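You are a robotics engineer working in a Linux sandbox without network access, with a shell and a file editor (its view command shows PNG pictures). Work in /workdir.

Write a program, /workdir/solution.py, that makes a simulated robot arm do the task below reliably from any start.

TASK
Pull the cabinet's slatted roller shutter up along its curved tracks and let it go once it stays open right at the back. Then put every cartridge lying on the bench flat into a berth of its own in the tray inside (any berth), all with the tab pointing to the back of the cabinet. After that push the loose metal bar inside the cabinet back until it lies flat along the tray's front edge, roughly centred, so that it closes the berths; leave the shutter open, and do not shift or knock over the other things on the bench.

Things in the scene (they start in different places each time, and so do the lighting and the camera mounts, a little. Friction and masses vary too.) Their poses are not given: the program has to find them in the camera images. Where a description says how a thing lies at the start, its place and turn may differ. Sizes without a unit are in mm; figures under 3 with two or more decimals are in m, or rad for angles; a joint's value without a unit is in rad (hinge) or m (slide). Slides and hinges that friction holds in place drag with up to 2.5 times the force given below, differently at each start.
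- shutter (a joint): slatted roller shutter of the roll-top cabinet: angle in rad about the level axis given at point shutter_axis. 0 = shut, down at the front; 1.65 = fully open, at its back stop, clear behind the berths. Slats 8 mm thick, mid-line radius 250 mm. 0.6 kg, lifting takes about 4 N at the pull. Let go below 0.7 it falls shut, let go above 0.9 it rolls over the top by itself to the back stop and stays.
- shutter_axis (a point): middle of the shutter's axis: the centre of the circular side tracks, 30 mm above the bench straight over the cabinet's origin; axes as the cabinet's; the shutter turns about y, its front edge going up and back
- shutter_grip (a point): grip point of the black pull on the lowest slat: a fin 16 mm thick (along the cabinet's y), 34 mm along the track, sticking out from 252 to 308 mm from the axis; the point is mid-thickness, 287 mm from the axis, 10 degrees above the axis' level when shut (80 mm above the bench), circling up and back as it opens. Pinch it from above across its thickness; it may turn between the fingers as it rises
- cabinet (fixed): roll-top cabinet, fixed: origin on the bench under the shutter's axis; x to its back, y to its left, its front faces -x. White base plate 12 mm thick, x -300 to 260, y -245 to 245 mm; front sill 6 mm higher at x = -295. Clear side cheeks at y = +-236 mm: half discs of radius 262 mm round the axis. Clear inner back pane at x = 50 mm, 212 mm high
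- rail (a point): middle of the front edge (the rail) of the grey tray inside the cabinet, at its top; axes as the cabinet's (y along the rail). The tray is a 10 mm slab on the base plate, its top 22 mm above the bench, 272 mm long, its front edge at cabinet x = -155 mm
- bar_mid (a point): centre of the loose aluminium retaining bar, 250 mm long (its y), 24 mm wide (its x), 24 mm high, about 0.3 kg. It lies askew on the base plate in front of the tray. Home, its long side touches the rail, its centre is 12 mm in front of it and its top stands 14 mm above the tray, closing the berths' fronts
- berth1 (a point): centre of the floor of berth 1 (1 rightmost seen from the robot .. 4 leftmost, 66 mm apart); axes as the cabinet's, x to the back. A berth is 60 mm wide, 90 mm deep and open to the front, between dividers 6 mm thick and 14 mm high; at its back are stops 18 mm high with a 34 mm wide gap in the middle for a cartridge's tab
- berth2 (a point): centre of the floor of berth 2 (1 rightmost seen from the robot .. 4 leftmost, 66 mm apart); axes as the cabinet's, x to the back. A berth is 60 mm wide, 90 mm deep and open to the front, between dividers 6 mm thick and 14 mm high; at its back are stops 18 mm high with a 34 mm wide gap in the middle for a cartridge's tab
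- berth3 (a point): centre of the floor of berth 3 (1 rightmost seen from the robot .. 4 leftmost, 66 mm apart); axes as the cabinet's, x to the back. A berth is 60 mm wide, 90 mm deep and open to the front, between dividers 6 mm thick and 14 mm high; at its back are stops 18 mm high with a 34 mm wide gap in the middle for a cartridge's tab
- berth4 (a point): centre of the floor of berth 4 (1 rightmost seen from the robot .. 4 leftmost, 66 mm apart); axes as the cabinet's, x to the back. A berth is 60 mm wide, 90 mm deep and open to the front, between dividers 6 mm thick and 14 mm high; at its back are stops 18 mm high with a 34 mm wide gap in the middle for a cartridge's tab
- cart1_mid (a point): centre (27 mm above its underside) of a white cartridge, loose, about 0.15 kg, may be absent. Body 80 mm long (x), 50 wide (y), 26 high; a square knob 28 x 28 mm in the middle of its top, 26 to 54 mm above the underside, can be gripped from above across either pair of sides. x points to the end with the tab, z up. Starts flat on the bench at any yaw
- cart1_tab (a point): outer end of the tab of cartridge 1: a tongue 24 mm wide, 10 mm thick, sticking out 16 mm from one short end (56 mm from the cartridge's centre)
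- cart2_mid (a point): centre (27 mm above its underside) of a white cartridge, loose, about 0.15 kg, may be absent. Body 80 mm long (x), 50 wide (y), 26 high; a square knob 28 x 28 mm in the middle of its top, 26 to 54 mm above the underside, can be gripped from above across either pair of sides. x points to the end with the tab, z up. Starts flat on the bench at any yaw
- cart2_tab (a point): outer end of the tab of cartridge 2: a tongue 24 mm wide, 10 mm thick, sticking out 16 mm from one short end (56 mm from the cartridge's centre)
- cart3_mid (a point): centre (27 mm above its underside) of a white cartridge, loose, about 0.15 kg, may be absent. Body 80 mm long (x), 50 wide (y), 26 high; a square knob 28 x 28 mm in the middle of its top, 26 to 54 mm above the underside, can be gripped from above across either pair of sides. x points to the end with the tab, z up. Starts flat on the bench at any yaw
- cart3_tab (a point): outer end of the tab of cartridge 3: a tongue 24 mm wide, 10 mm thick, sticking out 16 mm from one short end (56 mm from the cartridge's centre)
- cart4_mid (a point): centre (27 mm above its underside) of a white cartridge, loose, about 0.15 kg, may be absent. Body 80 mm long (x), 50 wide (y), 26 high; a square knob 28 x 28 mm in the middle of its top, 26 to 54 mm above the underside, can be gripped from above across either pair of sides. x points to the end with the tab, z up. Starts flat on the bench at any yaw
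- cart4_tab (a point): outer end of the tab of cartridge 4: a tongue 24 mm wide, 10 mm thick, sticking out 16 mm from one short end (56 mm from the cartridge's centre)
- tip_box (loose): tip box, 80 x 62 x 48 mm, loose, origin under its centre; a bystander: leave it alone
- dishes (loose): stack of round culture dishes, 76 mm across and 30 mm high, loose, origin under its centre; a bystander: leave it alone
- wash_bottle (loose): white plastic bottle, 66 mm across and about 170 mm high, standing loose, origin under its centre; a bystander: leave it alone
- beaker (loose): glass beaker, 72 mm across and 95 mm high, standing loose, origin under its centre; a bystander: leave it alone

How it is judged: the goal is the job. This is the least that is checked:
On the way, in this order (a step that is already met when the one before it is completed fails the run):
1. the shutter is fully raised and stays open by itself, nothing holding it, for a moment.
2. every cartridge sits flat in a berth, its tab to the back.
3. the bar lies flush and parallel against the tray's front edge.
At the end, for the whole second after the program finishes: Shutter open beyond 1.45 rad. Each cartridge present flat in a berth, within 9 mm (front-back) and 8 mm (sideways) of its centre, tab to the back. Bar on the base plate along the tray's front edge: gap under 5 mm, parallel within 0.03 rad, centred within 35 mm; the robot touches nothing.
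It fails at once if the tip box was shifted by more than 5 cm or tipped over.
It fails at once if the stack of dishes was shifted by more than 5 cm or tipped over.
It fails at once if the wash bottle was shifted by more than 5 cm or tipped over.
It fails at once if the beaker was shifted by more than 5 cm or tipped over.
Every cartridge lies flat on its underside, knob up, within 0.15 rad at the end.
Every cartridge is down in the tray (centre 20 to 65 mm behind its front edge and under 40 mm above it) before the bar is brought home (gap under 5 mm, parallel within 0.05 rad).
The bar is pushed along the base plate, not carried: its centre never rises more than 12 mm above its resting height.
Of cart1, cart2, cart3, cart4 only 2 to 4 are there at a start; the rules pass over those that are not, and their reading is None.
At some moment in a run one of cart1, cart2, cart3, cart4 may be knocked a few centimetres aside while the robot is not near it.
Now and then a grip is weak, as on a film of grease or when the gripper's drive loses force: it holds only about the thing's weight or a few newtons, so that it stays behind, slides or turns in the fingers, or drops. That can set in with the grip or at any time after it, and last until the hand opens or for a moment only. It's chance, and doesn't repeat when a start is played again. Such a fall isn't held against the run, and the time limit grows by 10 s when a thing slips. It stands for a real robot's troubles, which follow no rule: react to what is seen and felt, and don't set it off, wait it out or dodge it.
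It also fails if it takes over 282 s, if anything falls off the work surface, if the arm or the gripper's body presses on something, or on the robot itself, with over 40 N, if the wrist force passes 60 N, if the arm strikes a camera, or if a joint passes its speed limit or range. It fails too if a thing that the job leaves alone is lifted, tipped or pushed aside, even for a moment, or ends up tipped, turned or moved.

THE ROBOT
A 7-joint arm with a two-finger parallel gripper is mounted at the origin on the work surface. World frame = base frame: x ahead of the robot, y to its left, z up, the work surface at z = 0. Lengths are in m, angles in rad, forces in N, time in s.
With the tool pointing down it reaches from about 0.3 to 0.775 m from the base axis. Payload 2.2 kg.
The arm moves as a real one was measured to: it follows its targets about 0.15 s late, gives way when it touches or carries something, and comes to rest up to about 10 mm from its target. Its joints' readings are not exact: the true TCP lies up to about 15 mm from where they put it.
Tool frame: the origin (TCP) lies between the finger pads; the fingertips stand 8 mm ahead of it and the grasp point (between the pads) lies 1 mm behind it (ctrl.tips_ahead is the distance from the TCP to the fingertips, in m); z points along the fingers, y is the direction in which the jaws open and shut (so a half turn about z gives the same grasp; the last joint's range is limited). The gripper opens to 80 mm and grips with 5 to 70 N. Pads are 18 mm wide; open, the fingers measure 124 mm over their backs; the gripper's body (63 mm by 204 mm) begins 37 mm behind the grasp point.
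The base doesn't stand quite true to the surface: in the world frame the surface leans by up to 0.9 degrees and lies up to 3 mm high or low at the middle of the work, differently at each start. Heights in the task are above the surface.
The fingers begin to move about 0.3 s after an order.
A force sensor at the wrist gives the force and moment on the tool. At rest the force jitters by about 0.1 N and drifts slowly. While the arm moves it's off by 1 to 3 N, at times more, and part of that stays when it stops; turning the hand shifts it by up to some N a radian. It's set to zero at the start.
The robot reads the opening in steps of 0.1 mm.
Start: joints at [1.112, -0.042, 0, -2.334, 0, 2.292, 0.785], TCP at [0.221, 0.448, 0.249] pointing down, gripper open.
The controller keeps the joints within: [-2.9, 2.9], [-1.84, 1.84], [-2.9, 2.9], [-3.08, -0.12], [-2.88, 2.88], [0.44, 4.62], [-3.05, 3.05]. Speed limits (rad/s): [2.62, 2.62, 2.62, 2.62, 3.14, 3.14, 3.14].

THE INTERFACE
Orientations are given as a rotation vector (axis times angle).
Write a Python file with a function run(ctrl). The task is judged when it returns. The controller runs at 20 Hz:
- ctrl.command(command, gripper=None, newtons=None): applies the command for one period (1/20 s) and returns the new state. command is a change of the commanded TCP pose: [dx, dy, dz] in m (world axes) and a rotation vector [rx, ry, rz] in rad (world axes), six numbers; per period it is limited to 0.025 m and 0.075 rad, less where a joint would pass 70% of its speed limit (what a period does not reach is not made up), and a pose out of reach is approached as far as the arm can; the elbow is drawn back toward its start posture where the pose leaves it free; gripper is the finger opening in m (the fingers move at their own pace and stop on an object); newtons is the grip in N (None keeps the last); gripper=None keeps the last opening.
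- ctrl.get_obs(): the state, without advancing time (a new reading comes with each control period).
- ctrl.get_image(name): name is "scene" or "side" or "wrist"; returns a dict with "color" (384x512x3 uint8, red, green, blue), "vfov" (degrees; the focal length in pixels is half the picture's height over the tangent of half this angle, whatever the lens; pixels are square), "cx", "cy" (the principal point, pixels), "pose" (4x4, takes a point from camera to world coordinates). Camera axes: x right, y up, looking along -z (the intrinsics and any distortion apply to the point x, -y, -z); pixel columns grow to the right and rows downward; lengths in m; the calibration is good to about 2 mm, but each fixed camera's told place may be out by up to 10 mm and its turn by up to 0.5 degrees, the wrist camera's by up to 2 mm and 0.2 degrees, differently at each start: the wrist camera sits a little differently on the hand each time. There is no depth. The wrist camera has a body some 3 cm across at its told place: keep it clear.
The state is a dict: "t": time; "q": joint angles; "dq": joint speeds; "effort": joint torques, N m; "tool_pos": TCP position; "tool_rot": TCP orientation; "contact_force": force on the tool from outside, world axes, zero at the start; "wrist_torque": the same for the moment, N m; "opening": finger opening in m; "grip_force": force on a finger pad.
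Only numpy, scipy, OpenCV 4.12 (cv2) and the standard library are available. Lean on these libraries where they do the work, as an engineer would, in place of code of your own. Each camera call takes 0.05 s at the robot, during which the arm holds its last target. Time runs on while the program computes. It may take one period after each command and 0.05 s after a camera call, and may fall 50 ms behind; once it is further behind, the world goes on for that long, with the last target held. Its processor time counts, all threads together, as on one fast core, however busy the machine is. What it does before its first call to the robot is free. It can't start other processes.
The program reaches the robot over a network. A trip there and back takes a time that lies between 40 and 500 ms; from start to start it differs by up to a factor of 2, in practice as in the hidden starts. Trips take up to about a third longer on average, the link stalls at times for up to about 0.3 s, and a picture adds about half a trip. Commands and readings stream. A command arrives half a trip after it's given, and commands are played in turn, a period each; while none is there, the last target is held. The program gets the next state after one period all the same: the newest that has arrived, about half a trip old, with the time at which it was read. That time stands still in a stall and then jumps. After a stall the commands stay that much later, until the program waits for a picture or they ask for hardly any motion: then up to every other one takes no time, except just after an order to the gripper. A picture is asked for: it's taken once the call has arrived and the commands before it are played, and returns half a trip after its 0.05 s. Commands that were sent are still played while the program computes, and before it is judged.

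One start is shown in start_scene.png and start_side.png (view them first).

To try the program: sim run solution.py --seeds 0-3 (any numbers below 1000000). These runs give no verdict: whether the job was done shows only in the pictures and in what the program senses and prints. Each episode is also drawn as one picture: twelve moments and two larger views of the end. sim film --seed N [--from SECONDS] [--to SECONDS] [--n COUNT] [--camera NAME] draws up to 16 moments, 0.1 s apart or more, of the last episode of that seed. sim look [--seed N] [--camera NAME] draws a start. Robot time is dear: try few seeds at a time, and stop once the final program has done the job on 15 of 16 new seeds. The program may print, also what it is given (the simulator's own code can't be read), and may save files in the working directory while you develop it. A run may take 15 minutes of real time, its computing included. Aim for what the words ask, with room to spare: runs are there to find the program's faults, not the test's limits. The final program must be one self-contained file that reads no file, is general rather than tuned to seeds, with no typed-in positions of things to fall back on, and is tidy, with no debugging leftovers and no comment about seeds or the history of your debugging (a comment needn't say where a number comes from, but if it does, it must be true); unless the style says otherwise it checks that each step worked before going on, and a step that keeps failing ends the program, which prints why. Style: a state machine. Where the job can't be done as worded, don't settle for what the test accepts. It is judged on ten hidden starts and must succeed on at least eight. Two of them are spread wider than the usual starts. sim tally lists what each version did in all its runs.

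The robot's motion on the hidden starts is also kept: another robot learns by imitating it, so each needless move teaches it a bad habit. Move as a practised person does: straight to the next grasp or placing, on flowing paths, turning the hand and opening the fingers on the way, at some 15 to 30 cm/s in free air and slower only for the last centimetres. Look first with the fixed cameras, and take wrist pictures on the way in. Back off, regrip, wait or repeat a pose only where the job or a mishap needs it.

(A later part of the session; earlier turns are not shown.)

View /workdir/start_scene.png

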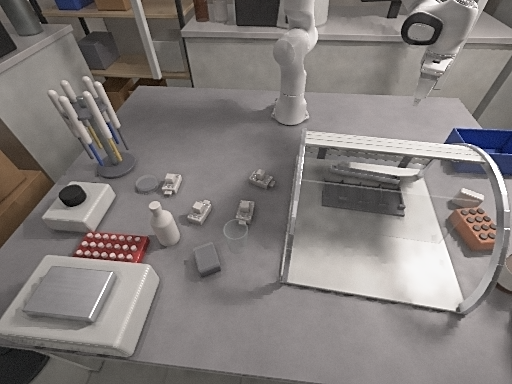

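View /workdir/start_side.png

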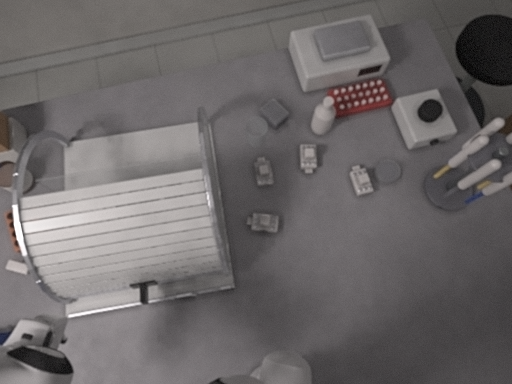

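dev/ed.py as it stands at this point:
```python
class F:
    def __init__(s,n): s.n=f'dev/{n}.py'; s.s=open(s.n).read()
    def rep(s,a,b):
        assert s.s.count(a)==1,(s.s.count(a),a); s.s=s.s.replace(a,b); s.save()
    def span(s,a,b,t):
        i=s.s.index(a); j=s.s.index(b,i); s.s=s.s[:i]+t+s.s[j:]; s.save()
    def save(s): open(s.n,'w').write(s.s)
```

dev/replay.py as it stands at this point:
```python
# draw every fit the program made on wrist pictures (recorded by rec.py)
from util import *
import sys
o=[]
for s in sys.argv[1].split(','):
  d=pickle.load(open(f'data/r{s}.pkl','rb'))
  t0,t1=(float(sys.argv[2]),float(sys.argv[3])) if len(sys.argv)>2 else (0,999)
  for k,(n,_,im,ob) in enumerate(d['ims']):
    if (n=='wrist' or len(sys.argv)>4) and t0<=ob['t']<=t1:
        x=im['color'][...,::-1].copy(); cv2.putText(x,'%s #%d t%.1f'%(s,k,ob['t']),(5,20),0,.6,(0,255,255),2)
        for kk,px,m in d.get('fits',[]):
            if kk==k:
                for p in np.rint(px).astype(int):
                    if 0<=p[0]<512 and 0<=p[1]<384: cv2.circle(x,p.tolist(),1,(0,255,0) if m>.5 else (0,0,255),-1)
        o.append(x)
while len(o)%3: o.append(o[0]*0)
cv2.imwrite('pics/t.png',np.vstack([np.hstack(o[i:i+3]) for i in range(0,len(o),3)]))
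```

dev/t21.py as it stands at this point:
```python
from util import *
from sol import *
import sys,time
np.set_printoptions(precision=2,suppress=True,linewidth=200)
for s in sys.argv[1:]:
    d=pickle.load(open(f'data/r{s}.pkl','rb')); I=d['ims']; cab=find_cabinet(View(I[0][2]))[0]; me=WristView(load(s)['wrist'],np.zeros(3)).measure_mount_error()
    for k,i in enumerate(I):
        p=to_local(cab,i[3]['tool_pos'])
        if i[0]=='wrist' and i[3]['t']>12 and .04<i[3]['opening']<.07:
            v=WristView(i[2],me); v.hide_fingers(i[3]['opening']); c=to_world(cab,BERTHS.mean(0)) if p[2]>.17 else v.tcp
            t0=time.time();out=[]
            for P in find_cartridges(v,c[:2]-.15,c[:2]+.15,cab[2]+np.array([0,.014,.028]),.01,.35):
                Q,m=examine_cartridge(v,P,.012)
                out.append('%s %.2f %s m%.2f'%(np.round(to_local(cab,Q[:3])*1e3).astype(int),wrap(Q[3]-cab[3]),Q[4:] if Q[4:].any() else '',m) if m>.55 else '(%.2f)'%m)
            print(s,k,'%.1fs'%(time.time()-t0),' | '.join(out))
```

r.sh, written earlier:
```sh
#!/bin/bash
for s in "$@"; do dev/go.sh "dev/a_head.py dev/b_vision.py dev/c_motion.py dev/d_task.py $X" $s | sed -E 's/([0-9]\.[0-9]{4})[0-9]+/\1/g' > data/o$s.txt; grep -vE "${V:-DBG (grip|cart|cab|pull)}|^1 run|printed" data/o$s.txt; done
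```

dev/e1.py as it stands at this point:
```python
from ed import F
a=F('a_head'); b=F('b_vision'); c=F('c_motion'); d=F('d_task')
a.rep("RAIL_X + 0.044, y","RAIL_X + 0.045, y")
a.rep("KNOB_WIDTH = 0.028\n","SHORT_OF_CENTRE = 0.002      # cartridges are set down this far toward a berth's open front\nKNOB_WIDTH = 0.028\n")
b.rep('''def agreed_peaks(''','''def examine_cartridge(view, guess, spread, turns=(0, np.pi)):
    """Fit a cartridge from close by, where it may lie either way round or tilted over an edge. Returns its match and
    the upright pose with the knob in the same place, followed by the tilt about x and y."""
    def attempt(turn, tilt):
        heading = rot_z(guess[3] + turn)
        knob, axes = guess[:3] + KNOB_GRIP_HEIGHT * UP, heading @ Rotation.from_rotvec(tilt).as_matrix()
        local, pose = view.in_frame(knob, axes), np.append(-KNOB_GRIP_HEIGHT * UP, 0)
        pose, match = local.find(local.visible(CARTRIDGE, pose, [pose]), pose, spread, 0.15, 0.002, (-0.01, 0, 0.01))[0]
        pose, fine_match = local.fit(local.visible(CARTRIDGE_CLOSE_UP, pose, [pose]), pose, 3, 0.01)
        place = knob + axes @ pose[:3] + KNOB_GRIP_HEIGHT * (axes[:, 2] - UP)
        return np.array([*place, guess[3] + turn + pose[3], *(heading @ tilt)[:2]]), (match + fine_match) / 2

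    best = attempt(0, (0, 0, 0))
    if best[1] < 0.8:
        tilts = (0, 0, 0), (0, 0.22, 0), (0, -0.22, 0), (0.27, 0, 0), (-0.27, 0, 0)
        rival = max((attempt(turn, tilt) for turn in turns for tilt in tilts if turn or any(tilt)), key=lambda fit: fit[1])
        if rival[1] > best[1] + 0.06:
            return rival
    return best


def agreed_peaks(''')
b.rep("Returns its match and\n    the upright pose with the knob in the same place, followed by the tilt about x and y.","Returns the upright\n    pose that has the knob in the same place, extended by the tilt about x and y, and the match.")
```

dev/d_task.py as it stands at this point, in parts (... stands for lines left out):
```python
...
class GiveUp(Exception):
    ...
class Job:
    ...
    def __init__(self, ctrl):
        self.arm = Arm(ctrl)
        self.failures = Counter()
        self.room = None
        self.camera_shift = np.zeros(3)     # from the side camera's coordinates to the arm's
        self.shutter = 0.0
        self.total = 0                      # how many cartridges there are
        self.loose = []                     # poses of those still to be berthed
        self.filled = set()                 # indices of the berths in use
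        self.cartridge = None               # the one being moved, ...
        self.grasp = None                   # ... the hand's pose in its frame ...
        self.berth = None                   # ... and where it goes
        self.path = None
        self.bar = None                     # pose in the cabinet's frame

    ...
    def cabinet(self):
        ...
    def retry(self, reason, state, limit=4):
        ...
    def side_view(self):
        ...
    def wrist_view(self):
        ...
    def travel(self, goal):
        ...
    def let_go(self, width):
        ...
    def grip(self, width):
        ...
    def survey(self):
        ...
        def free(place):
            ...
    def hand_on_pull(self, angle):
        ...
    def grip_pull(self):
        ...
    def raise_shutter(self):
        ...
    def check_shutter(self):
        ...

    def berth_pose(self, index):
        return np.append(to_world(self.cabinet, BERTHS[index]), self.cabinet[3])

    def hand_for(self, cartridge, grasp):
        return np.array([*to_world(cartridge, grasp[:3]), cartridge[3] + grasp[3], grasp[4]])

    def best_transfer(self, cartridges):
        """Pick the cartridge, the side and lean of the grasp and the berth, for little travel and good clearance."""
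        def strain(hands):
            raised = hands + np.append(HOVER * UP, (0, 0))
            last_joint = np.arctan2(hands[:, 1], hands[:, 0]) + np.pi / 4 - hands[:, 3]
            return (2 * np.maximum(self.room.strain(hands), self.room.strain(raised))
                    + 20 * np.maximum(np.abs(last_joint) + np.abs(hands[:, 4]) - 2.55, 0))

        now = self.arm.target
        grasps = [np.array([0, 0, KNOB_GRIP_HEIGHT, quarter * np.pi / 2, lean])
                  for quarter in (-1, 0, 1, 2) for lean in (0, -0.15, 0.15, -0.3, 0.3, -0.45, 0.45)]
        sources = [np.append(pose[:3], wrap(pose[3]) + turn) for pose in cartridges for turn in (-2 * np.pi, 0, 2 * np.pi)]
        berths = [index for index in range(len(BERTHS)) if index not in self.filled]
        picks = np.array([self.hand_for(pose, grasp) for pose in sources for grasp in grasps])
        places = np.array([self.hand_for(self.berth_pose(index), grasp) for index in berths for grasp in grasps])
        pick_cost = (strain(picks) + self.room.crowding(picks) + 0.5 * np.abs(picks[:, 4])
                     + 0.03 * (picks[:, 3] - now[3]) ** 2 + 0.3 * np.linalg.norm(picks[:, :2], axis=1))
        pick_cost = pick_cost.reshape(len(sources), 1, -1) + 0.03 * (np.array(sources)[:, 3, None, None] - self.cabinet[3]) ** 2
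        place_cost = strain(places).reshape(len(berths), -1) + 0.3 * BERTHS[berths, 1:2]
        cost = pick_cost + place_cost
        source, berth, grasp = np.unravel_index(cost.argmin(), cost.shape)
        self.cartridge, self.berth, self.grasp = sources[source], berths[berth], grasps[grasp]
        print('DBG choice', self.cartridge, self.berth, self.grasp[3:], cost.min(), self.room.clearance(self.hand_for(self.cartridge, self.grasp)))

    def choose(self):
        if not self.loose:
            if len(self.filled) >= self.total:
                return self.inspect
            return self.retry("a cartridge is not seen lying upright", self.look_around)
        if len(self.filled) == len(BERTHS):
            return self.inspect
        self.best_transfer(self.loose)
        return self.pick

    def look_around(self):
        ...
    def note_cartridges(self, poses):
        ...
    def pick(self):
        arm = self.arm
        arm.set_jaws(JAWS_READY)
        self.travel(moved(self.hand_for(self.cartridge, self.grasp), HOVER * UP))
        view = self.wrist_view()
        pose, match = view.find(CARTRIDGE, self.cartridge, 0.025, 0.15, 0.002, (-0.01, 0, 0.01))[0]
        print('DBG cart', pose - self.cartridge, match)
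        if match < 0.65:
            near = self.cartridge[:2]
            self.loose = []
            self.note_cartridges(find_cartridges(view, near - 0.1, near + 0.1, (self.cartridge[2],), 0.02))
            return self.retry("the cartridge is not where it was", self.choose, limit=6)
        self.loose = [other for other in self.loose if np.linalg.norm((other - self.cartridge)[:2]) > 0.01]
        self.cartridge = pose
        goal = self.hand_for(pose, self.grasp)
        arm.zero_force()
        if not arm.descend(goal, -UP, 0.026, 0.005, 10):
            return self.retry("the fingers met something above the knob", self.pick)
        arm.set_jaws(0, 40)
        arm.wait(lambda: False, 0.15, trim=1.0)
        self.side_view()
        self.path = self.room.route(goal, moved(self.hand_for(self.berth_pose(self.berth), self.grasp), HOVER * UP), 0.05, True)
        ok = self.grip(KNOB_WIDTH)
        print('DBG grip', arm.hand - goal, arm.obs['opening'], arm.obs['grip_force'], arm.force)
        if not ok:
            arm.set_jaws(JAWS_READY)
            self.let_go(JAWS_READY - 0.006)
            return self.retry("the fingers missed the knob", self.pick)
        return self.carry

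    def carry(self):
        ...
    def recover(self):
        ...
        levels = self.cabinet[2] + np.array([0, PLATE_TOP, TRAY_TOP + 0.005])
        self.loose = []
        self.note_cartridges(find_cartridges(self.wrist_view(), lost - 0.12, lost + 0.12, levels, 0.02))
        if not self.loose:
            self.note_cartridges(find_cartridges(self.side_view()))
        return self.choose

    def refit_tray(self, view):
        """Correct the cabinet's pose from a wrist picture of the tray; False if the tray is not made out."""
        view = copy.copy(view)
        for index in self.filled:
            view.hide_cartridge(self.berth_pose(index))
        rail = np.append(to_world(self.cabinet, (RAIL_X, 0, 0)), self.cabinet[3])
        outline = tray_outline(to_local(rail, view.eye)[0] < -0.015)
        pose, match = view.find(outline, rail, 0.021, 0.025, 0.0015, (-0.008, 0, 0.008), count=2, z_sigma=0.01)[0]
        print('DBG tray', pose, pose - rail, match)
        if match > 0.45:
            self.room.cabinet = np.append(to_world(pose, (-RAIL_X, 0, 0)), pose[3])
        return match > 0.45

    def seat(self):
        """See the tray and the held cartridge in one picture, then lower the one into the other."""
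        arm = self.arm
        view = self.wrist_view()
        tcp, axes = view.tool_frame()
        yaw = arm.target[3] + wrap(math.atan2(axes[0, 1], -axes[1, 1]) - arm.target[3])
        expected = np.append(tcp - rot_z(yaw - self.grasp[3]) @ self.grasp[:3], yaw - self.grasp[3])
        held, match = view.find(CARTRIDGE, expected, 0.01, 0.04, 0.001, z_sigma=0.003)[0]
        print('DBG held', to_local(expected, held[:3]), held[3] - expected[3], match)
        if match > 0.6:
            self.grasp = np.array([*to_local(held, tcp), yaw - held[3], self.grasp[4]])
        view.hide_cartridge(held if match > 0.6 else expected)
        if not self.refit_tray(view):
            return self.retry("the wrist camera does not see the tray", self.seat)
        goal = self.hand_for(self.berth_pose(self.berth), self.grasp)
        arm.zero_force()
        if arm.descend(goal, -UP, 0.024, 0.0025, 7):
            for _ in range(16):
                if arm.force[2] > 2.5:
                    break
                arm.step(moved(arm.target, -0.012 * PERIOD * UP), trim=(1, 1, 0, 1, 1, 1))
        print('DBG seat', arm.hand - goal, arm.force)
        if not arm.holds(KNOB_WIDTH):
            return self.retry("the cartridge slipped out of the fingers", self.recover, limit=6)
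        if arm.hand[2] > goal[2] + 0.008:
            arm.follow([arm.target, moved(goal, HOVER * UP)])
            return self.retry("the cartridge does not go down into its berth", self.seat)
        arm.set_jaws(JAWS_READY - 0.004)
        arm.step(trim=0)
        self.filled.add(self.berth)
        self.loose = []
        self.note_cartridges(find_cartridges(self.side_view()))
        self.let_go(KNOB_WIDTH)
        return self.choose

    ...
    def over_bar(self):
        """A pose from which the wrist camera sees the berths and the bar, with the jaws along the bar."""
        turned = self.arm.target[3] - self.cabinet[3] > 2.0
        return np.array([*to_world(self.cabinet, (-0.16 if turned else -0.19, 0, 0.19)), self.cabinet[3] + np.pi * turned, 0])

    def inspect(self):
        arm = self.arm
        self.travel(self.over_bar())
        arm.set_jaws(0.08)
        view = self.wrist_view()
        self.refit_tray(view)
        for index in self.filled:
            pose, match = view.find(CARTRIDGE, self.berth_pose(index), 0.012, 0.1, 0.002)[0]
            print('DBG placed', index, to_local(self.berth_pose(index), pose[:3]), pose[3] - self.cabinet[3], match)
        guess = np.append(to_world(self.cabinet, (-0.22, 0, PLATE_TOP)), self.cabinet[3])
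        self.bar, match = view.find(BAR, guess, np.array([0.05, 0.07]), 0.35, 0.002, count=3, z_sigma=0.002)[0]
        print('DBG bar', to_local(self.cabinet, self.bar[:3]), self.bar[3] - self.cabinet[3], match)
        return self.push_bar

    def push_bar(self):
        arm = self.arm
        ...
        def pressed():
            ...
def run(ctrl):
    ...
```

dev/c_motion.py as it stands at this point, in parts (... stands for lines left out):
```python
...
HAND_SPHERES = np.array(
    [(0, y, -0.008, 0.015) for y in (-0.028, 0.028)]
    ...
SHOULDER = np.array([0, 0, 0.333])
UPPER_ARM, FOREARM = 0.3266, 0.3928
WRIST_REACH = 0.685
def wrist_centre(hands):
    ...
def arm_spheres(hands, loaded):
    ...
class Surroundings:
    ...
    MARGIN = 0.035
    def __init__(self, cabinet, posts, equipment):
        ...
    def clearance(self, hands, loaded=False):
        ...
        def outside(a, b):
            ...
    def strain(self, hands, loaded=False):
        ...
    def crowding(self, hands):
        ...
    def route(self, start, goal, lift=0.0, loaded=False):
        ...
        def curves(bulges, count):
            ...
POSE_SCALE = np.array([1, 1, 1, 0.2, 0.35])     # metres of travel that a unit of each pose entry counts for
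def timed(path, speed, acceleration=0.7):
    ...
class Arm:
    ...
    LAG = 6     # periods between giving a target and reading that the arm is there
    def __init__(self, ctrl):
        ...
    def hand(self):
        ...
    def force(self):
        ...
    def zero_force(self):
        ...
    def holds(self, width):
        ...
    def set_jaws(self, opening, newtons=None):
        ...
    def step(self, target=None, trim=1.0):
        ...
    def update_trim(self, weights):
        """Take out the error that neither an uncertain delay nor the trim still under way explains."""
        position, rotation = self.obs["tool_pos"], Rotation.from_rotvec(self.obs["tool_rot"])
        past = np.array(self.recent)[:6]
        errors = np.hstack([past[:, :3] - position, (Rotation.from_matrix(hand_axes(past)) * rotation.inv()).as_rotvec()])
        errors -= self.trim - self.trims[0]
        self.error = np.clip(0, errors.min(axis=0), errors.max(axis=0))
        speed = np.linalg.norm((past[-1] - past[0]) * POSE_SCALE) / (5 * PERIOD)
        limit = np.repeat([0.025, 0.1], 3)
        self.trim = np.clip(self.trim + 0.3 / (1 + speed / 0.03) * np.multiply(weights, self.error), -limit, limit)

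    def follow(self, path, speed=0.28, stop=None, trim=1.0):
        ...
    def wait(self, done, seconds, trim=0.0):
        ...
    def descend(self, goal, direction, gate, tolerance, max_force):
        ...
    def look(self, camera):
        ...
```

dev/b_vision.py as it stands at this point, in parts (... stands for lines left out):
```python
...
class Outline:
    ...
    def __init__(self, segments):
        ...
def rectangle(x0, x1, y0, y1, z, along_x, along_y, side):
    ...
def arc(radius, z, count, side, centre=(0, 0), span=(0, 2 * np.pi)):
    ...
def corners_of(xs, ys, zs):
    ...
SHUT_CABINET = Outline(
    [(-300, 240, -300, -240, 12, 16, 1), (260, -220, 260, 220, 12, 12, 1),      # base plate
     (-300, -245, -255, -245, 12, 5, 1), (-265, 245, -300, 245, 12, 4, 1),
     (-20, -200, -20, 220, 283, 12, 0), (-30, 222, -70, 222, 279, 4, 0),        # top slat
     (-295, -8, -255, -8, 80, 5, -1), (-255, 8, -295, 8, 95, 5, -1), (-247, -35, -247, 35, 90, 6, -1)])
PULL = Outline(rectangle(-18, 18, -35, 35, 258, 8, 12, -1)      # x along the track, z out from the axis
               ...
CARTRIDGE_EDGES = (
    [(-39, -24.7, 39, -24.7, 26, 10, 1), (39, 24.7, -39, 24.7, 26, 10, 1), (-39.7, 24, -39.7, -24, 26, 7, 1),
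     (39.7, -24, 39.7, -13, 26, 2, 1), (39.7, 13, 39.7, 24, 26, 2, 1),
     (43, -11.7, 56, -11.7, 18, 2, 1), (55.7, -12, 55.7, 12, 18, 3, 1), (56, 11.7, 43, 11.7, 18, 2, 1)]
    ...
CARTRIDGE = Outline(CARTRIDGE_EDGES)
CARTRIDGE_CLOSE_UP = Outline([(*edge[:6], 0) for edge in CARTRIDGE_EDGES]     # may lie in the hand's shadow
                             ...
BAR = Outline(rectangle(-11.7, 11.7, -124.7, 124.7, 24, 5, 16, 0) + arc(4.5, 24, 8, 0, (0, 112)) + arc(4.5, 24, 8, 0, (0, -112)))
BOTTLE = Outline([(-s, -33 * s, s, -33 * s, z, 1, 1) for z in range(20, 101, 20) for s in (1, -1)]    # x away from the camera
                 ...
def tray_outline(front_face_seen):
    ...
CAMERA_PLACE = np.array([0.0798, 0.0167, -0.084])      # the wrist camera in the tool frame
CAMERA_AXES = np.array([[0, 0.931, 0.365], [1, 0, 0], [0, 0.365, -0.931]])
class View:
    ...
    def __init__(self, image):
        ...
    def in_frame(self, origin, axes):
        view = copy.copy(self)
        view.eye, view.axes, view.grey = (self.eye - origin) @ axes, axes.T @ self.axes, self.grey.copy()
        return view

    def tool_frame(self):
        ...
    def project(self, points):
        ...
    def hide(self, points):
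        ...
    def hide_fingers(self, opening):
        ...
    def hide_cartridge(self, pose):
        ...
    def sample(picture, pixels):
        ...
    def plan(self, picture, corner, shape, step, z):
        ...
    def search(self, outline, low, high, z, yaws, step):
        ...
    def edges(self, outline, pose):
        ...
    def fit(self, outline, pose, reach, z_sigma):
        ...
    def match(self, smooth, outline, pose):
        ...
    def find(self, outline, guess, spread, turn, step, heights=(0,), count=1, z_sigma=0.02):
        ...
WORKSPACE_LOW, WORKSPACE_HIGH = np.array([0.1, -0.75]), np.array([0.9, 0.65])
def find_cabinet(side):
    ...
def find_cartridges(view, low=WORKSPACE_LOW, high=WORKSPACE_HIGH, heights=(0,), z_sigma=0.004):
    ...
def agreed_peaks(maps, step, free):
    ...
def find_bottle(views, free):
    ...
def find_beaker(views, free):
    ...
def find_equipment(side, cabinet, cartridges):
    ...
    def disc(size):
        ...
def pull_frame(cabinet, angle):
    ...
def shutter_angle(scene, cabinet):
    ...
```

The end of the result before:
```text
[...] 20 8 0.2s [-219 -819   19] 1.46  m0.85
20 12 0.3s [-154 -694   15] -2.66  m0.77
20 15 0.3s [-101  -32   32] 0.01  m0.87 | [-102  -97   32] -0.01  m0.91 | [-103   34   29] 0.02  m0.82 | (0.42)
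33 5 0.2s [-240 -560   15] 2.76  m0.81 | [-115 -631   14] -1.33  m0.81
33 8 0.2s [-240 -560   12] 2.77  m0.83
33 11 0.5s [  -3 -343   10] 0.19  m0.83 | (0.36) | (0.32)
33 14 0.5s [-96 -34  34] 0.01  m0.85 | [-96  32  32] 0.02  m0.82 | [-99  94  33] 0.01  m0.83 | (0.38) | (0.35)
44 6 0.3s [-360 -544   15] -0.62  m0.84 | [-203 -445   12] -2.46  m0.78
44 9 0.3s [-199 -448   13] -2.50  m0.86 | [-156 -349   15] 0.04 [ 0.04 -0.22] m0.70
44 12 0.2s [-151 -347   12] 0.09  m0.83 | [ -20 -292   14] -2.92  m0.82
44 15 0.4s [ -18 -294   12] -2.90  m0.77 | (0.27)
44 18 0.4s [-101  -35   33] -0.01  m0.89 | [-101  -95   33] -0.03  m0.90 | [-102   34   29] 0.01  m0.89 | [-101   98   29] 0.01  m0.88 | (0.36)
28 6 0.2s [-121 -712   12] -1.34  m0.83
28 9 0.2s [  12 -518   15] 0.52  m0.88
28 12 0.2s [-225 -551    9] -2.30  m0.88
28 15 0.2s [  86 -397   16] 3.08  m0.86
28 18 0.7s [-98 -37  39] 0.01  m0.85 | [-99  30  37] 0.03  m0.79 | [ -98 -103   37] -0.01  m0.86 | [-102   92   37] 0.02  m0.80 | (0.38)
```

```bash
cd /workdir && cat > dev/e2.py <<'E'
from ed import F
a=F('a_head'); b=F('b_vision'); c=F('c_motion'); d=F('d_task')
b.rep("if best[1] < 0.8:","if best[1] < 0.7:")
b.rep("spread, 0.15, 0.002, (-0.01, 0, 0.01))[0]","spread, 0.15, 0.002, (-0.01, 0, 0.01), 2)[0]")
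d.rep("self.tray_fitted = False","self.tray_fits = 0")
d.rep("0.07 * np.arange(-6, 9)","0.07 * np.arange(-6, 11)")
d.rep("abs(wrap(pose[3] - self.cabinet[3])) < 0.15","abs(wrap(pose[3] - self.cabinet[3])) < 0.15 and not pose[4:].any()")
d.span("    def scan_near(","    def pick(",'''    def scan_near(self, view, place):
        """Sort the cartridges that a wrist picture shows around a place."""
        levels = self.cabinet[2] + np.array([0, 0.014, 0.028])
        guesses = find_cartridges(view, place[:2] - 0.15, place[:2] + 0.15, levels, 0.01, 0.35)
        fits = [examine_cartridge(view, guess, 0.012) for guess in guesses]
        print('DBG near', [(to_local(self.cabinet, p[:3]), p[3:], m) for p, m in fits])
        self.sort_cartridges([pose for pose, match in fits if match > 0.62])

''')
d.rep("view.find(CARTRIDGE, self.cartridge, 0.025, 0.15, 0.002, (-0.01, 0, 0.01))[0]","examine_cartridge(view, self.cartridge, 0.025, turns=(0,))")
d.rep("pose - self.cartridge, match)\n        if match < 0.65:","pose[:4] - self.cartridge, pose[4:], match)\n        if match < 0.62:")
d.rep("""        self.cartridge, _ = view.fit(CARTRIDGE_CLOSE_UP, pose, 3, 0.01)
        goal = self.hand_for(self.cartridge, self.grasp)
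""","""        self.cartridge = pose[:4]
        goal = self.hand_for(self.cartridge, self.grasp)
        goal[4] += pose[4:] @ hand_axes(goal)[:2, 1]      # the closing pads take out the rest of any tilt
""")
d.span("    def refit_tray(","    def seat(",'''    def refit_tray(self, view, held=()):
        """Refine the cabinet's pose from as much of the tray as a wrist picture shows."""
        def outline(rail):
            return view.visible(tray_outline(to_local(rail, view.eye)), rail, [*held, *map(self.berth_pose, self.filled)], 0.001)

        rail = guess = np.append(to_world(self.cabinet, (RAIL_X, 0, 0)), self.cabinet[3])
        if not self.tray_fits:
            guess, _ = view.find(outline(rail), rail, 0.021, 0.025, 0.0015, (-0.005, 0, 0.005), 2, 0.005)[0]
        pose, match = view.find(outline(guess), guess, 0.006, 0.012, 0.001, (-0.003, 0, 0.003), 3, 0.001)[0]
        print('DBG tray', pose - rail, match)
        if match > 0.55:
            self.tray_fits += 1
            rail += (pose - rail) / min(self.tray_fits, 2)
            self.room.cabinet = np.append(to_world(rail, (-RAIL_X, 0, 0)), rail[3])

    def refit_grasp(self, view):
        """Measure where the cartridge sits in the fingers. Returns its pose."""
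        by_corners = self.knob_span > KNOB_WIDTH + 0.002      # only then can it turn between the pads
        expected = np.append(-self.grasp[:3], 0)
        local = view.in_frame(view.tcp, view.tool @ hand_axes(self.grasp).T)
        held, match = local.find(local.visible(CARTRIDGE_CLOSE_UP, expected, [expected]), expected,
                                 0.007, 0.85 * by_corners, 0.001, (-0.009, -0.006, -0.003, 0, 0.003), 2, 0.004)[0]
        print('DBG held', held - expected, match, self.arm.obs['opening'])
        if match > 0.55:
            self.grasp = np.array([*to_local(held, np.zeros(3)), self.grasp[3] - by_corners * held[3], self.grasp[4]])
        axes = view.tool @ hand_axes(self.grasp).T
        return np.append(view.tcp - axes @ self.grasp[:3], math.atan2(axes[1, 0], axes[0, 0]))

''')
d.rep("""        self.refit_grasp(view)
        self.refit_tray(view)
        if not self.tray_fitted:""","""        self.refit_tray(view, [self.refit_grasp(view)])
        if not self.tray_fits:""")
d.rep("""        goal = self.hand_for(self.berth_pose(self.berth), self.grasp)
        if abs(""","""        short = SHORT_OF_CENTRE * (2 if self.blocked else 1)
        goal = moved(self.hand_for(self.berth_pose(self.berth), self.grasp), -short * rot_z(self.cabinet[3])[:, 0])
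        if abs(""")
d.rep("""        if arm.hand[2] > goal[2] + 0.009:
""","""        self.blocked = arm.hand[2] > goal[2] + 0.008
        if self.blocked:
""")
d.rep("        self.path = None\n","        self.path = None\n        self.blocked = False                # whether the last try at seating one met an obstacle\n")
d.span("        self.refit_tray(copy.copy(view))","        guess = np.append(to_world(self.cabinet, (-0.215",'''        self.refit_tray(view)
        expected = set(self.filled)
        for index in expected:
            pose, match = examine_cartridge(view, self.berth_pose(index), 0.01)
            print('DBG placed', index, to_local(self.berth_pose(index), pose[:3]), pose[3] - self.cabinet[3], pose[4:], match)
            if match < 0.56 or self.berth_of(pose, 0.009) != index:
                self.filled.remove(index)
        if self.filled != expected:
            self.scan_near(view, to_world(self.cabinet, BERTHS.mean(axis=0)))
            if self.filled != expected:
                return self.retry("a cartridge does not sit in its berth", self.choose)
''')
d.rep("(-0.16 if turned else -0.19, 0, 0.19)","(-0.14 if turned else -0.18, 0, 0.19)")
d.rep("np.abs(to_local(self.cabinet, pose[:3]) - BERTHS).max(axis=1)","np.abs((to_local(self.cabinet, pose[:3]) - BERTHS) * (1, 1, 0.7)).max(axis=1)")
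c.rep('''    def update_trim(self, gain):
        """Take out the error that neither an uncertain delay nor the trim still under way explains."""''','''    def update_trim(self, gain, direction):
        """Take out the error across `direction` that neither an uncertain delay nor the trim still under way explains."""''')
c.rep("        limit = np.repeat([0.025","        errors[:, :3] -= np.outer(errors[:, :3] @ direction, direction)\n        limit = np.repeat([0.025")
c.rep("self.update_trim(0.3 / (1 + speed / 0.05))","self.update_trim(0.3 / (1 + speed / 0.05), direction)")
E
python dev/e2.py; V='DBG (cab|pull)' dev/r.sh 0 43
```

```text
seed 0: stopped at 13.37 s: the program stopped with an error, or used up its computing time (13.37 s, 0.61 s of it while the program computed)
  peaks (forces smoothed over 0.04 s; joint_speed as a share of its limit): {'wrist_N': 14.17, 'joint_speed': 0.42}
    Traceback (most recent call last):
      File "/workdir/dev/_run.py", line 1156, in run
        try: _run(r)
             ~~~~^^^
      File "/workdir/dev/_run.py", line 1135, in run
        state = state()
      File "/workdir/dev/_run.py", line 963, in pick
        if not self.camera_shift.any() and np.linalg.norm((pose - self.cartridge)[:2]) < 0.022:
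                                                           ~~~~~^~~~~~~~~~~~~~~~
    ValueError: operands could not be broadcast together with shapes (6,) (4,) 
    DBG choice [ 0.3409 -0.2886  0.0003 -1.3609] 1 [3.1416 0.    ] 0.0886 [0.1181, 0.2259]
    DBG cart [ 0.01   -0.0097  0.0054  0.0105] [0. 0.] 0.8589
seed 0 drawn, picture: /workdir/pics/film_62_0.png
seed 43: stopped at 13.22 s: the program stopped with an error, or used up its computing time (13.22 s, 0.65 s of it while the program computed)
  peaks (forces smoothed over 0.04 s; joint_speed as a share of its limit): {'wrist_N': 14.18, 'joint_speed': 0.45}
    Traceback (most recent call last):
      File "/workdir/dev/_run.py", line 1156, in run
        try: _run(r)
             ~~~~^^^
      File "/workdir/dev/_run.py", line 1135, in run
        state = state()
      File "/workdir/dev/_run.py", line 963, in pick
        if not self.camera_shift.any() and np.linalg.norm((pose - self.cartridge)[:2]) < 0.022:
                                                           ~~~~~^~~~~~~~~~~~~~~~
    ValueError: operands could not be broadcast together with shapes (6,) (4,) 
    DBG choice [ 0.5545 -0.2486  0.0002  2.5635] 1 [0. 0.] 0.1911 [0.0372, 0.0896]
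    DBG cart [0.0006 0.0008 0.0094 0.0239] [0. 0.] 0.8485
seed 43 drawn, picture: /workdir/pics/film_63_43.png
```

```bash
cd /workdir && sed -i 's/(pose - self.cartridge)\[:2\]) < 0.022/pose[:2] - self.cartridge[:2]) < 0.022/; s/= (pose - self.cartridge)\[:2\]/= pose[:2] - self.cartridge[:2]/' dev/d_task.py && grep -n "pose\[:2\] - self" dev/d_task.py && V='DBG (cab|pull)' dev/r.sh 0
```

```text
256:        if not self.camera_shift.any() and np.linalg.norm(pose[:2] - self.cartridge[:2]) < 0.022:
257:            self.camera_shift[:2] = pose[:2] - self.cartridge[:2]
seed 0: ran (83.68 s, 2.52 s of it while the program computed)
  peaks (forces smoothed over 0.04 s; joint_speed as a share of its limit): {'wrist_N': 14.65, 'joint_speed': 0.45}
    DBG choice [ 0.3409 -0.2886  0.0003 -1.3611] 1 [3.1416 0.    ] 0.0886 [0.1180, 0.2260]
    DBG cart [ 0.0099 -0.0096  0.0055  0.0134] [0. 0.] 0.8474
    DBG grip [ 0.0014 -0.0006  0.0003 -0.0022  0.0032] 0.0278 40.0011 [-1.2032  0.4064  3.02  ]
    DBG held [-0.0006 -0.     -0.0007 -0.0024] 0.7783 0.0278
    DBG tray [ 0.0004 -0.0061  0.0003  0.0134] 0.7947
    DBG seat [ 0.0002  0.0002 -0.0001 -0.0022  0.0006] [-0.6153  0.2712  2.594 ]
    DBG choice [ 0.4806 -0.4489  0.0002 -1.7081] 2 [3.1416 0.    ] 0.1716 [0.1666, 0.1386]
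    DBG cart [-0.0003 -0.0039  0.0073 -0.0021] [0. 0.] 0.8364
    DBG grip [ 0.0015 -0.001   0.0002 -0.0027  0.002 ] 0.0278 39.9996 [-1.3253  0.416   1.8895]
    DBG held [-0.0006  0.0001 -0.0017  0.0033] 0.7750 0.0278
    DBG tray [ 0.0013  0.0004  0.0005 -0.0001] 0.8038
    DBG seat [ 0.0008 -0.0007 -0.0005  0.0058 -0.0042] [-2.1837 -0.7691  5.9477]
    DBG choice [ 0.5908 -0.2092  0.0002 -1.3124] 3 [3.1416 0.42  ] 0.8861 [0.0263, 0.0436]
    DBG cart [ 0.0012 -0.0017  0.0078  0.0038] [0. 0.] 0.8226
    DBG grip [ 0.0013 -0.0005  0.0011  0.0017 -0.    ] 0.0278 39.9979 [-0.3774  0.4253 -0.0086]
    DBG held [-0.001  -0.0003 -0.0007  0.0047] 0.7865 0.0278
    DBG tray [ 0.0015  0.0006  0.0001 -0.0056] 0.9323
    DBG seat [0.0007 0.0002 0.0006 0.0009 0.0014] [-1.412  -1.743   4.9311]
    DBG choice [ 0.6153 -0.377   0.0002 -3.1217] 0 [3.1416 0.35  ] 0.9934 [0.0934, 0.0303]
    DBG cart [ 0.0024 -0.004   0.0092 -0.0009] [0. 0.] 0.8002
    DBG grip [ 0.0013 -0.001  -0.0002 -0.0013 -0.0004] 0.0278 39.8970 [-0.1532  0.1067 -0.489 ]
    DBG held [ 0.0012 -0.0005 -0.0008 -0.0201] 0.7344 0.0278
    DBG tray [-0.0029 -0.0026 -0.0029  0.0021] 0.8559
    DBG seat [ 0.0004 -0.0011  0.0012  0.0059 -0.0004] [ 0.0875 -0.2476  1.9563]
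    DBG tray [ 0.0008 -0.0004  0.0026  0.0017] 0.7834
    DBG placed 0 [-0.0002  0.0016  0.002 ] -0.0050 [0. 0.] 0.8533
    DBG placed 1 [-0.0072  0.0037  0.0143] -0.0171 [0. 0.] 0.7837
    DBG placed 2 [-0.0007 -0.0023  0.0043] 0.0079 [0. 0.] 0.8887
    DBG placed 3 [ 0.003  -0.0156 -0.0025] -0.0199 [0. 0.] 0.5030
    DBG near [(array([-0.1107,  0.0307,  0.0263]), array([-0.0587,  0.    ,  0.    ]), 0.8889), (array([-0.1162, -0.0297,  0.0351]), array([-0.0868,  0.    ,  0.    ]), 0.7891), (array([-0.1099, -0.0977,  0.0235]), array([3.0724, 0.    , 0.    ]), 0.7588), (array([-0.1709,  0.1036,  0.0185]), array([-0.0606,  0.0066, -0.2199]), 0.9064), (array([-0.1525, -0.0289,  0.0398]), array([-0.0433,  0.    ,  0.    ]), 0.4088)]
    60.7 s: a cartridge does not sit in its berth; trying again
    DBG choice [ 0.5899  0.0976  0.0455 -0.0868] 3 [3.1416 0.    ] -0.0098 [0.0940, 0.2457]
    DBG cart [ 0.0044 -0.0027 -0.0088  0.0188] [0. 0.] 0.8468
    DBG grip [ 0.0015  0.0002  0.0001  0.0027 -0.0018] 0.0278 40.0007 [-0.9773  1.0751  1.1766]
    DBG held [-0.001  -0.0001 -0.0048 -0.0028] 0.8124 0.0278
    DBG tray [0.0021 0.0024 0.0002 0.0039] 0.6800
    DBG seat [ 0.0013 -0.0009  0.0265  0.0146  0.0005] [-2.3107 -1.4295 14.3376]
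    69.5 s: the cartridge does not go down into its berth; trying again
    DBG held [ 0.0001 -0.0003  0.0002 -0.0104] 0.8040 0.0278
    DBG tray [-0.0003  0.0015  0.0029 -0.0064] 0.8079
    DBG seat [ 0.0032 -0.001   0.0253  0.0102 -0.0014] [-2.3323 -2.0326 13.3873]
    72.6 s: the cartridge does not go down into its berth; trying again
    DBG held [ 0.     -0.     -0.     -0.0104] 0.8136 0.0278
    DBG tray [-0.0004  0.0012  0.0025 -0.0046] 0.7831
    DBG seat [ 0.0011 -0.0013  0.0241  0.0021 -0.0024] [-1.7239 -2.3974 12.6815]
    75.7 s: the cartridge does not go down into its berth; trying again
    DBG held [-0.0002  0.0003  0.0004 -0.001 ] 0.8020 0.0278
    DBG tray [ 0.0006 -0.0002 -0.0003  0.0051] 0.8064
    DBG seat [ 0.0003 -0.0006  0.0245 -0.0034 -0.0024] [-2.0009 -2.1856 12.3894]
    78.8 s: the cartridge does not go down into its berth; trying again
    DBG held [ 0.0001 -0.0005  0.0001 -0.0165] 0.8224 0.0278
    DBG tray [ 0.0004 -0.0003 -0.0001  0.0014] 0.7966
    DBG seat [-0.0002 -0.001   0.0245 -0.0054  0.0001] [-1.9143 -3.2732 15.8458]
    Stopped: the cartridge does not go down into its berth
seed 0 drawn, picture: /workdir/pics/film_64_0.png
```

```bash
cd /workdir && python dev/replay.py 0 50 74
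```

View /workdir/pics/t.png

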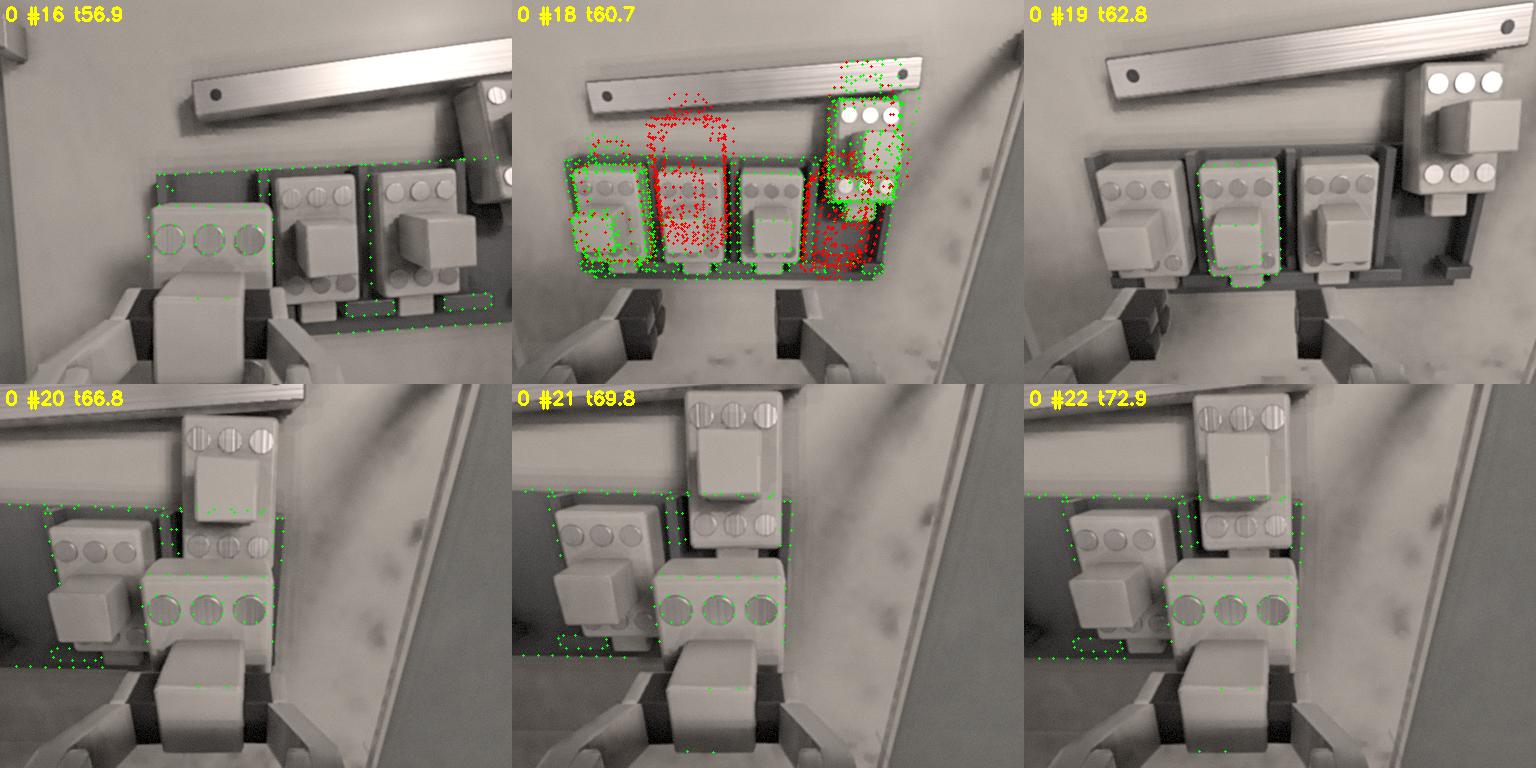

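```bash
cd /workdir && cp data/r0.pkl data/r1000.pkl; cat > dev/e3.py <<'E'
from ed import F
a=F('a_head'); b=F('b_vision'); c=F('c_motion'); d=F('d_task')
b.span("def examine_cartridge(","def agreed_peaks(",'''def examine_cartridge(view, guess, spread, turns=(0, np.pi)):
    """Fit a cartridge from close by, where it may lie either way round or tilted over an edge. Returns the upright
    pose that has the knob in the same place, extended by the tilt about x and y, and the match."""
    def best_fit(tilts):
        fits = []
        for turn, tilt in itertools.product(turns, tilts):
            heading = rot_z(guess[3] + turn)
            knob, axes = guess[:3] + KNOB_GRIP_HEIGHT * UP, heading @ Rotation.from_rotvec(tilt).as_matrix()
            local, start = view.in_frame(knob, axes), np.append(-KNOB_GRIP_HEIGHT * UP, 0)
            coarse, fine = (local.visible(outline, start, [start]) for outline in (CARTRIDGE, CARTRIDGE_CLOSE_UP))
            for height in (-0.009, 0, 0.009):
                pose, match = local.find(coarse, start, spread, 0.15, 0.002, (height,), z_sigma=0.006)[0]
                pose, fine_match = local.fit(fine, pose, 3, 0.01)
                place = knob + axes @ pose[:3] + KNOB_GRIP_HEIGHT * (axes[:, 2] - UP)
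                fits.append((np.array([*place, guess[3] + turn + pose[3], *(heading @ tilt)[:2]]), (match + fine_match) / 2))
        return max(fits, key=lambda fit: fit[1])

    flat = best_fit([(0, 0, 0)])
    if flat[1] > 0.7:
        return flat
    tilted = best_fit([(0, 0.22, 0), (0, -0.22, 0), (0.27, 0, 0), (-0.27, 0, 0)])
    return tilted if tilted[1] > flat[1] + 0.06 else flat


''')
b.rep("view.eye, view.axes, view.grey = (self.eye - origin) @ axes, axes.T @ self.axes, self.grey.copy()","view.eye, view.axes = (self.eye - origin) @ axes, axes.T @ self.axes")
d.rep("levels, 0.01, 0.35)","levels, 0.01, 0.38)")
d.span("    def sort_cartridges(","    def scan_near(",'''    def sort_cartridges(self, poses, tolerance=0.009):
        """Sort freshly seen cartridges into berthed and loose ones."""
        poses = [pose for pose in poses if all(math.dist(pose[:2], self.berth_pose(index)[:2]) > 0.02 for index in self.filled)]
        berths = [self.berth_of(pose, tolerance) for pose in poses]
        self.loose = [pose for pose, berth in zip(poses, berths) if berth is None]
        self.filled |= set(berths) - {None}
        self.filled -= {index for index in self.filled for pose in self.loose if self.intrudes(pose, index, 0.02)}

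    def scan_bench(self):
        """Renew the list of loose cartridges outside the cabinet, from the side camera."""
        view = self.side_view()
        inside = [pose for pose in self.loose if self.room.inside(pose)]
        for area in (self.start_area, (WORKSPACE_LOW, WORKSPACE_HIGH)):
            self.loose = inside + [pose for pose in find_cartridges(view, *area) if not self.room.inside(pose)]
            if len(self.loose) + len(self.filled) >= self.total:
                break

''')
d.rep('''    def sort_cartridges(''','''    def intrudes(self, pose, index, width=0.06):
        """Whether a cartridge at this pose reaches into a berth."""
        x, y, _ = to_local(self.berth_pose(index), pose[:3])
        return abs(x) < 0.075 + width / 2 and abs(y) < width

    def sort_cartridges(''')
d.rep("        pairs = cost.min(axis=(1, 3))\n","""        in_berth = np.array([[self.intrudes(pose, index) for index in berths] for pose in cartridges])
        pairs = cost.min(axis=(1, 3)) + 20 * (in_berth.sum(axis=0) - in_berth)
""")
d.rep("def best_transfer(self, cartridges):","def best_transfer(self):")
d.rep("        now = self.arm.target\n","        now, cartridges = self.arm.target, self.loose\n")
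d.rep("berths[berth], grasps[grasp]\n","berths[berth], grasps[grasp]\n        del self.loose[which]\n")
d.rep("self.best_transfer(self.loose)","self.best_transfer()")
d.rep("""        self.sort_cartridges(find_cartridges(self.side_view(), heights=(0, TRAY_TOP)), 0.03)
        return self.choose
""","""        self.scan_bench()
        return self.choose if self.loose else self.inspect
""")
d.rep("def sort_cartridges(self, poses, tolerance=0.009)","def sort_cartridges(self, poses)")
d.rep("self.berth_of(pose, tolerance) for","self.berth_of(pose) for")
d.rep("def berth_of(self, pose, tolerance)","def berth_of(self, pose)")
d.rep("offsets.min() < tolerance","offsets.min() < 0.008")
d.rep("(1, 1, 0.7)","(1, 1, 0.6)")
d.rep("self.berth_of(pose, 0.009)","self.berth_of(pose)")
d.rep("""        expected = set(self.filled)
        for index in expected:""","""        for index in sorted(self.filled):""")
d.rep("""        if self.filled != expected:
            self.scan_near(view, to_world(self.cabinet, BERTHS.mean(axis=0)))
            if self.filled != expected:""","""        if len(self.filled) < self.total:
            self.scan_near(view, to_world(self.cabinet, (RAIL_X, 0, 0)))
            if len(self.filled) < self.total:""")
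d.rep("place[:2] - 0.15, place[:2] + 0.15","place[:2] - 0.17, place[:2] + 0.17")
d.rep("        self.filled.add(self.berth)\n","        self.filled.add(self.berth)\n        self.total = max(self.total, len(self.filled))\n")
d.span("        held, match = local.find(","        print('DBG held'",'''        outline = local.visible(CARTRIDGE_CLOSE_UP, expected, [expected])
        for sag in (0.007, 0.019):
            held, match = local.find(outline, expected, 0.007, 0.85 * by_corners, 0.001, np.arange(0.003, -sag, -0.003), 2, 0.004)[0]
            if match > 0.65:
                break
''')
E
python dev/e3.py; python dev/t21.py 0 7 4 44 | cut -c1-260
```

```text
0 6 0.5s [-310 -451   11] -1.27  m0.85 | (0.39)
0 9 0.2s [ -41 -512   11] 0.11  m0.88 | [-169 -595   13] -1.63  m0.84
0 12 0.2s [ -77 -345   13] -1.23  m0.82
0 15 0.2s [ -37 -512   14] -3.04  m0.80
0 18 0.7s [-98  23  42] 0.02  m0.89 | [-97 -41  41] 0.01  m0.87 | [ -96 -105   39] 0.01  m0.85 | [-156   95   36] 0.09  m0.72 | (0.46)
0 19 0.6s [-99 -40  42] 0.01  m0.85 | [-103   21   46] 0.03  m0.76 | [ -97 -105   38] 0.01  m0.85 | (0.50)
7 6 0.2s [-124 -400    1] -2.01  m0.88
7 9 0.2s [  87 -525    3] 2.78  m0.86
7 12 0.6s [-127  -44   31] -0.00  m0.86 | [-96  24  37] 0.02  m0.74 | (0.38)
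7 13 0.5s [-128  -45   30] 0.01  m0.72 | [-96  25  31] 0.02  m0.72 | (0.44)
7 16 0.9s [-101  -40   32] -0.01  m0.85 | [-96  27  31] 0.02  m0.85 | (0.37) | (0.37)
4 5 0.6s [-133 -522   14] -1.64  m0.75 | [   8 -434   11] 3.01  m0.87 | (0.37)
4 8 0.2s [   9 -435   13] 3.01  m0.86 | [   5 -339   10] -0.53  m0.79
4 11 0.1s [-245 -677   13] 2.89  m0.85
4 12 0.1s 
4 13 0.2s [-232 -685   13] 2.92  m0.79
4 16 0.2s [   7 -337   11] -0.52  m0.85
4 19 0.4s [-94 -36  35] 0.01  m0.84 | [-97  30  32] -0.02  m0.80 | [ -92 -103   34] 0.00  m0.85 | [-94  95  33] 0.02  m0.80
44 6 0.2s [-360 -544   15] -0.62  m0.85 | [-207 -446   14] -2.48  m0.79
44 9 0.2s [-199 -448   13] -2.50  m0.86 | [-151 -347    9] 0.09  m0.76
44 12 0.2s [-151 -347   12] 0.09  m0.83 | [ -20 -292   14] -2.92  m0.84
44 15 0.4s [ -18 -294   12] -2.90  m0.77 | (0.30)
44 18 0.7s [-101  -35   33] -0.01  m0.89 | [-101  -95   33] -0.03  m0.90 | [-102   34   28] 0.01  m0.82 | [-101   98   28] 0.01  m0.88 | (0.37)
```

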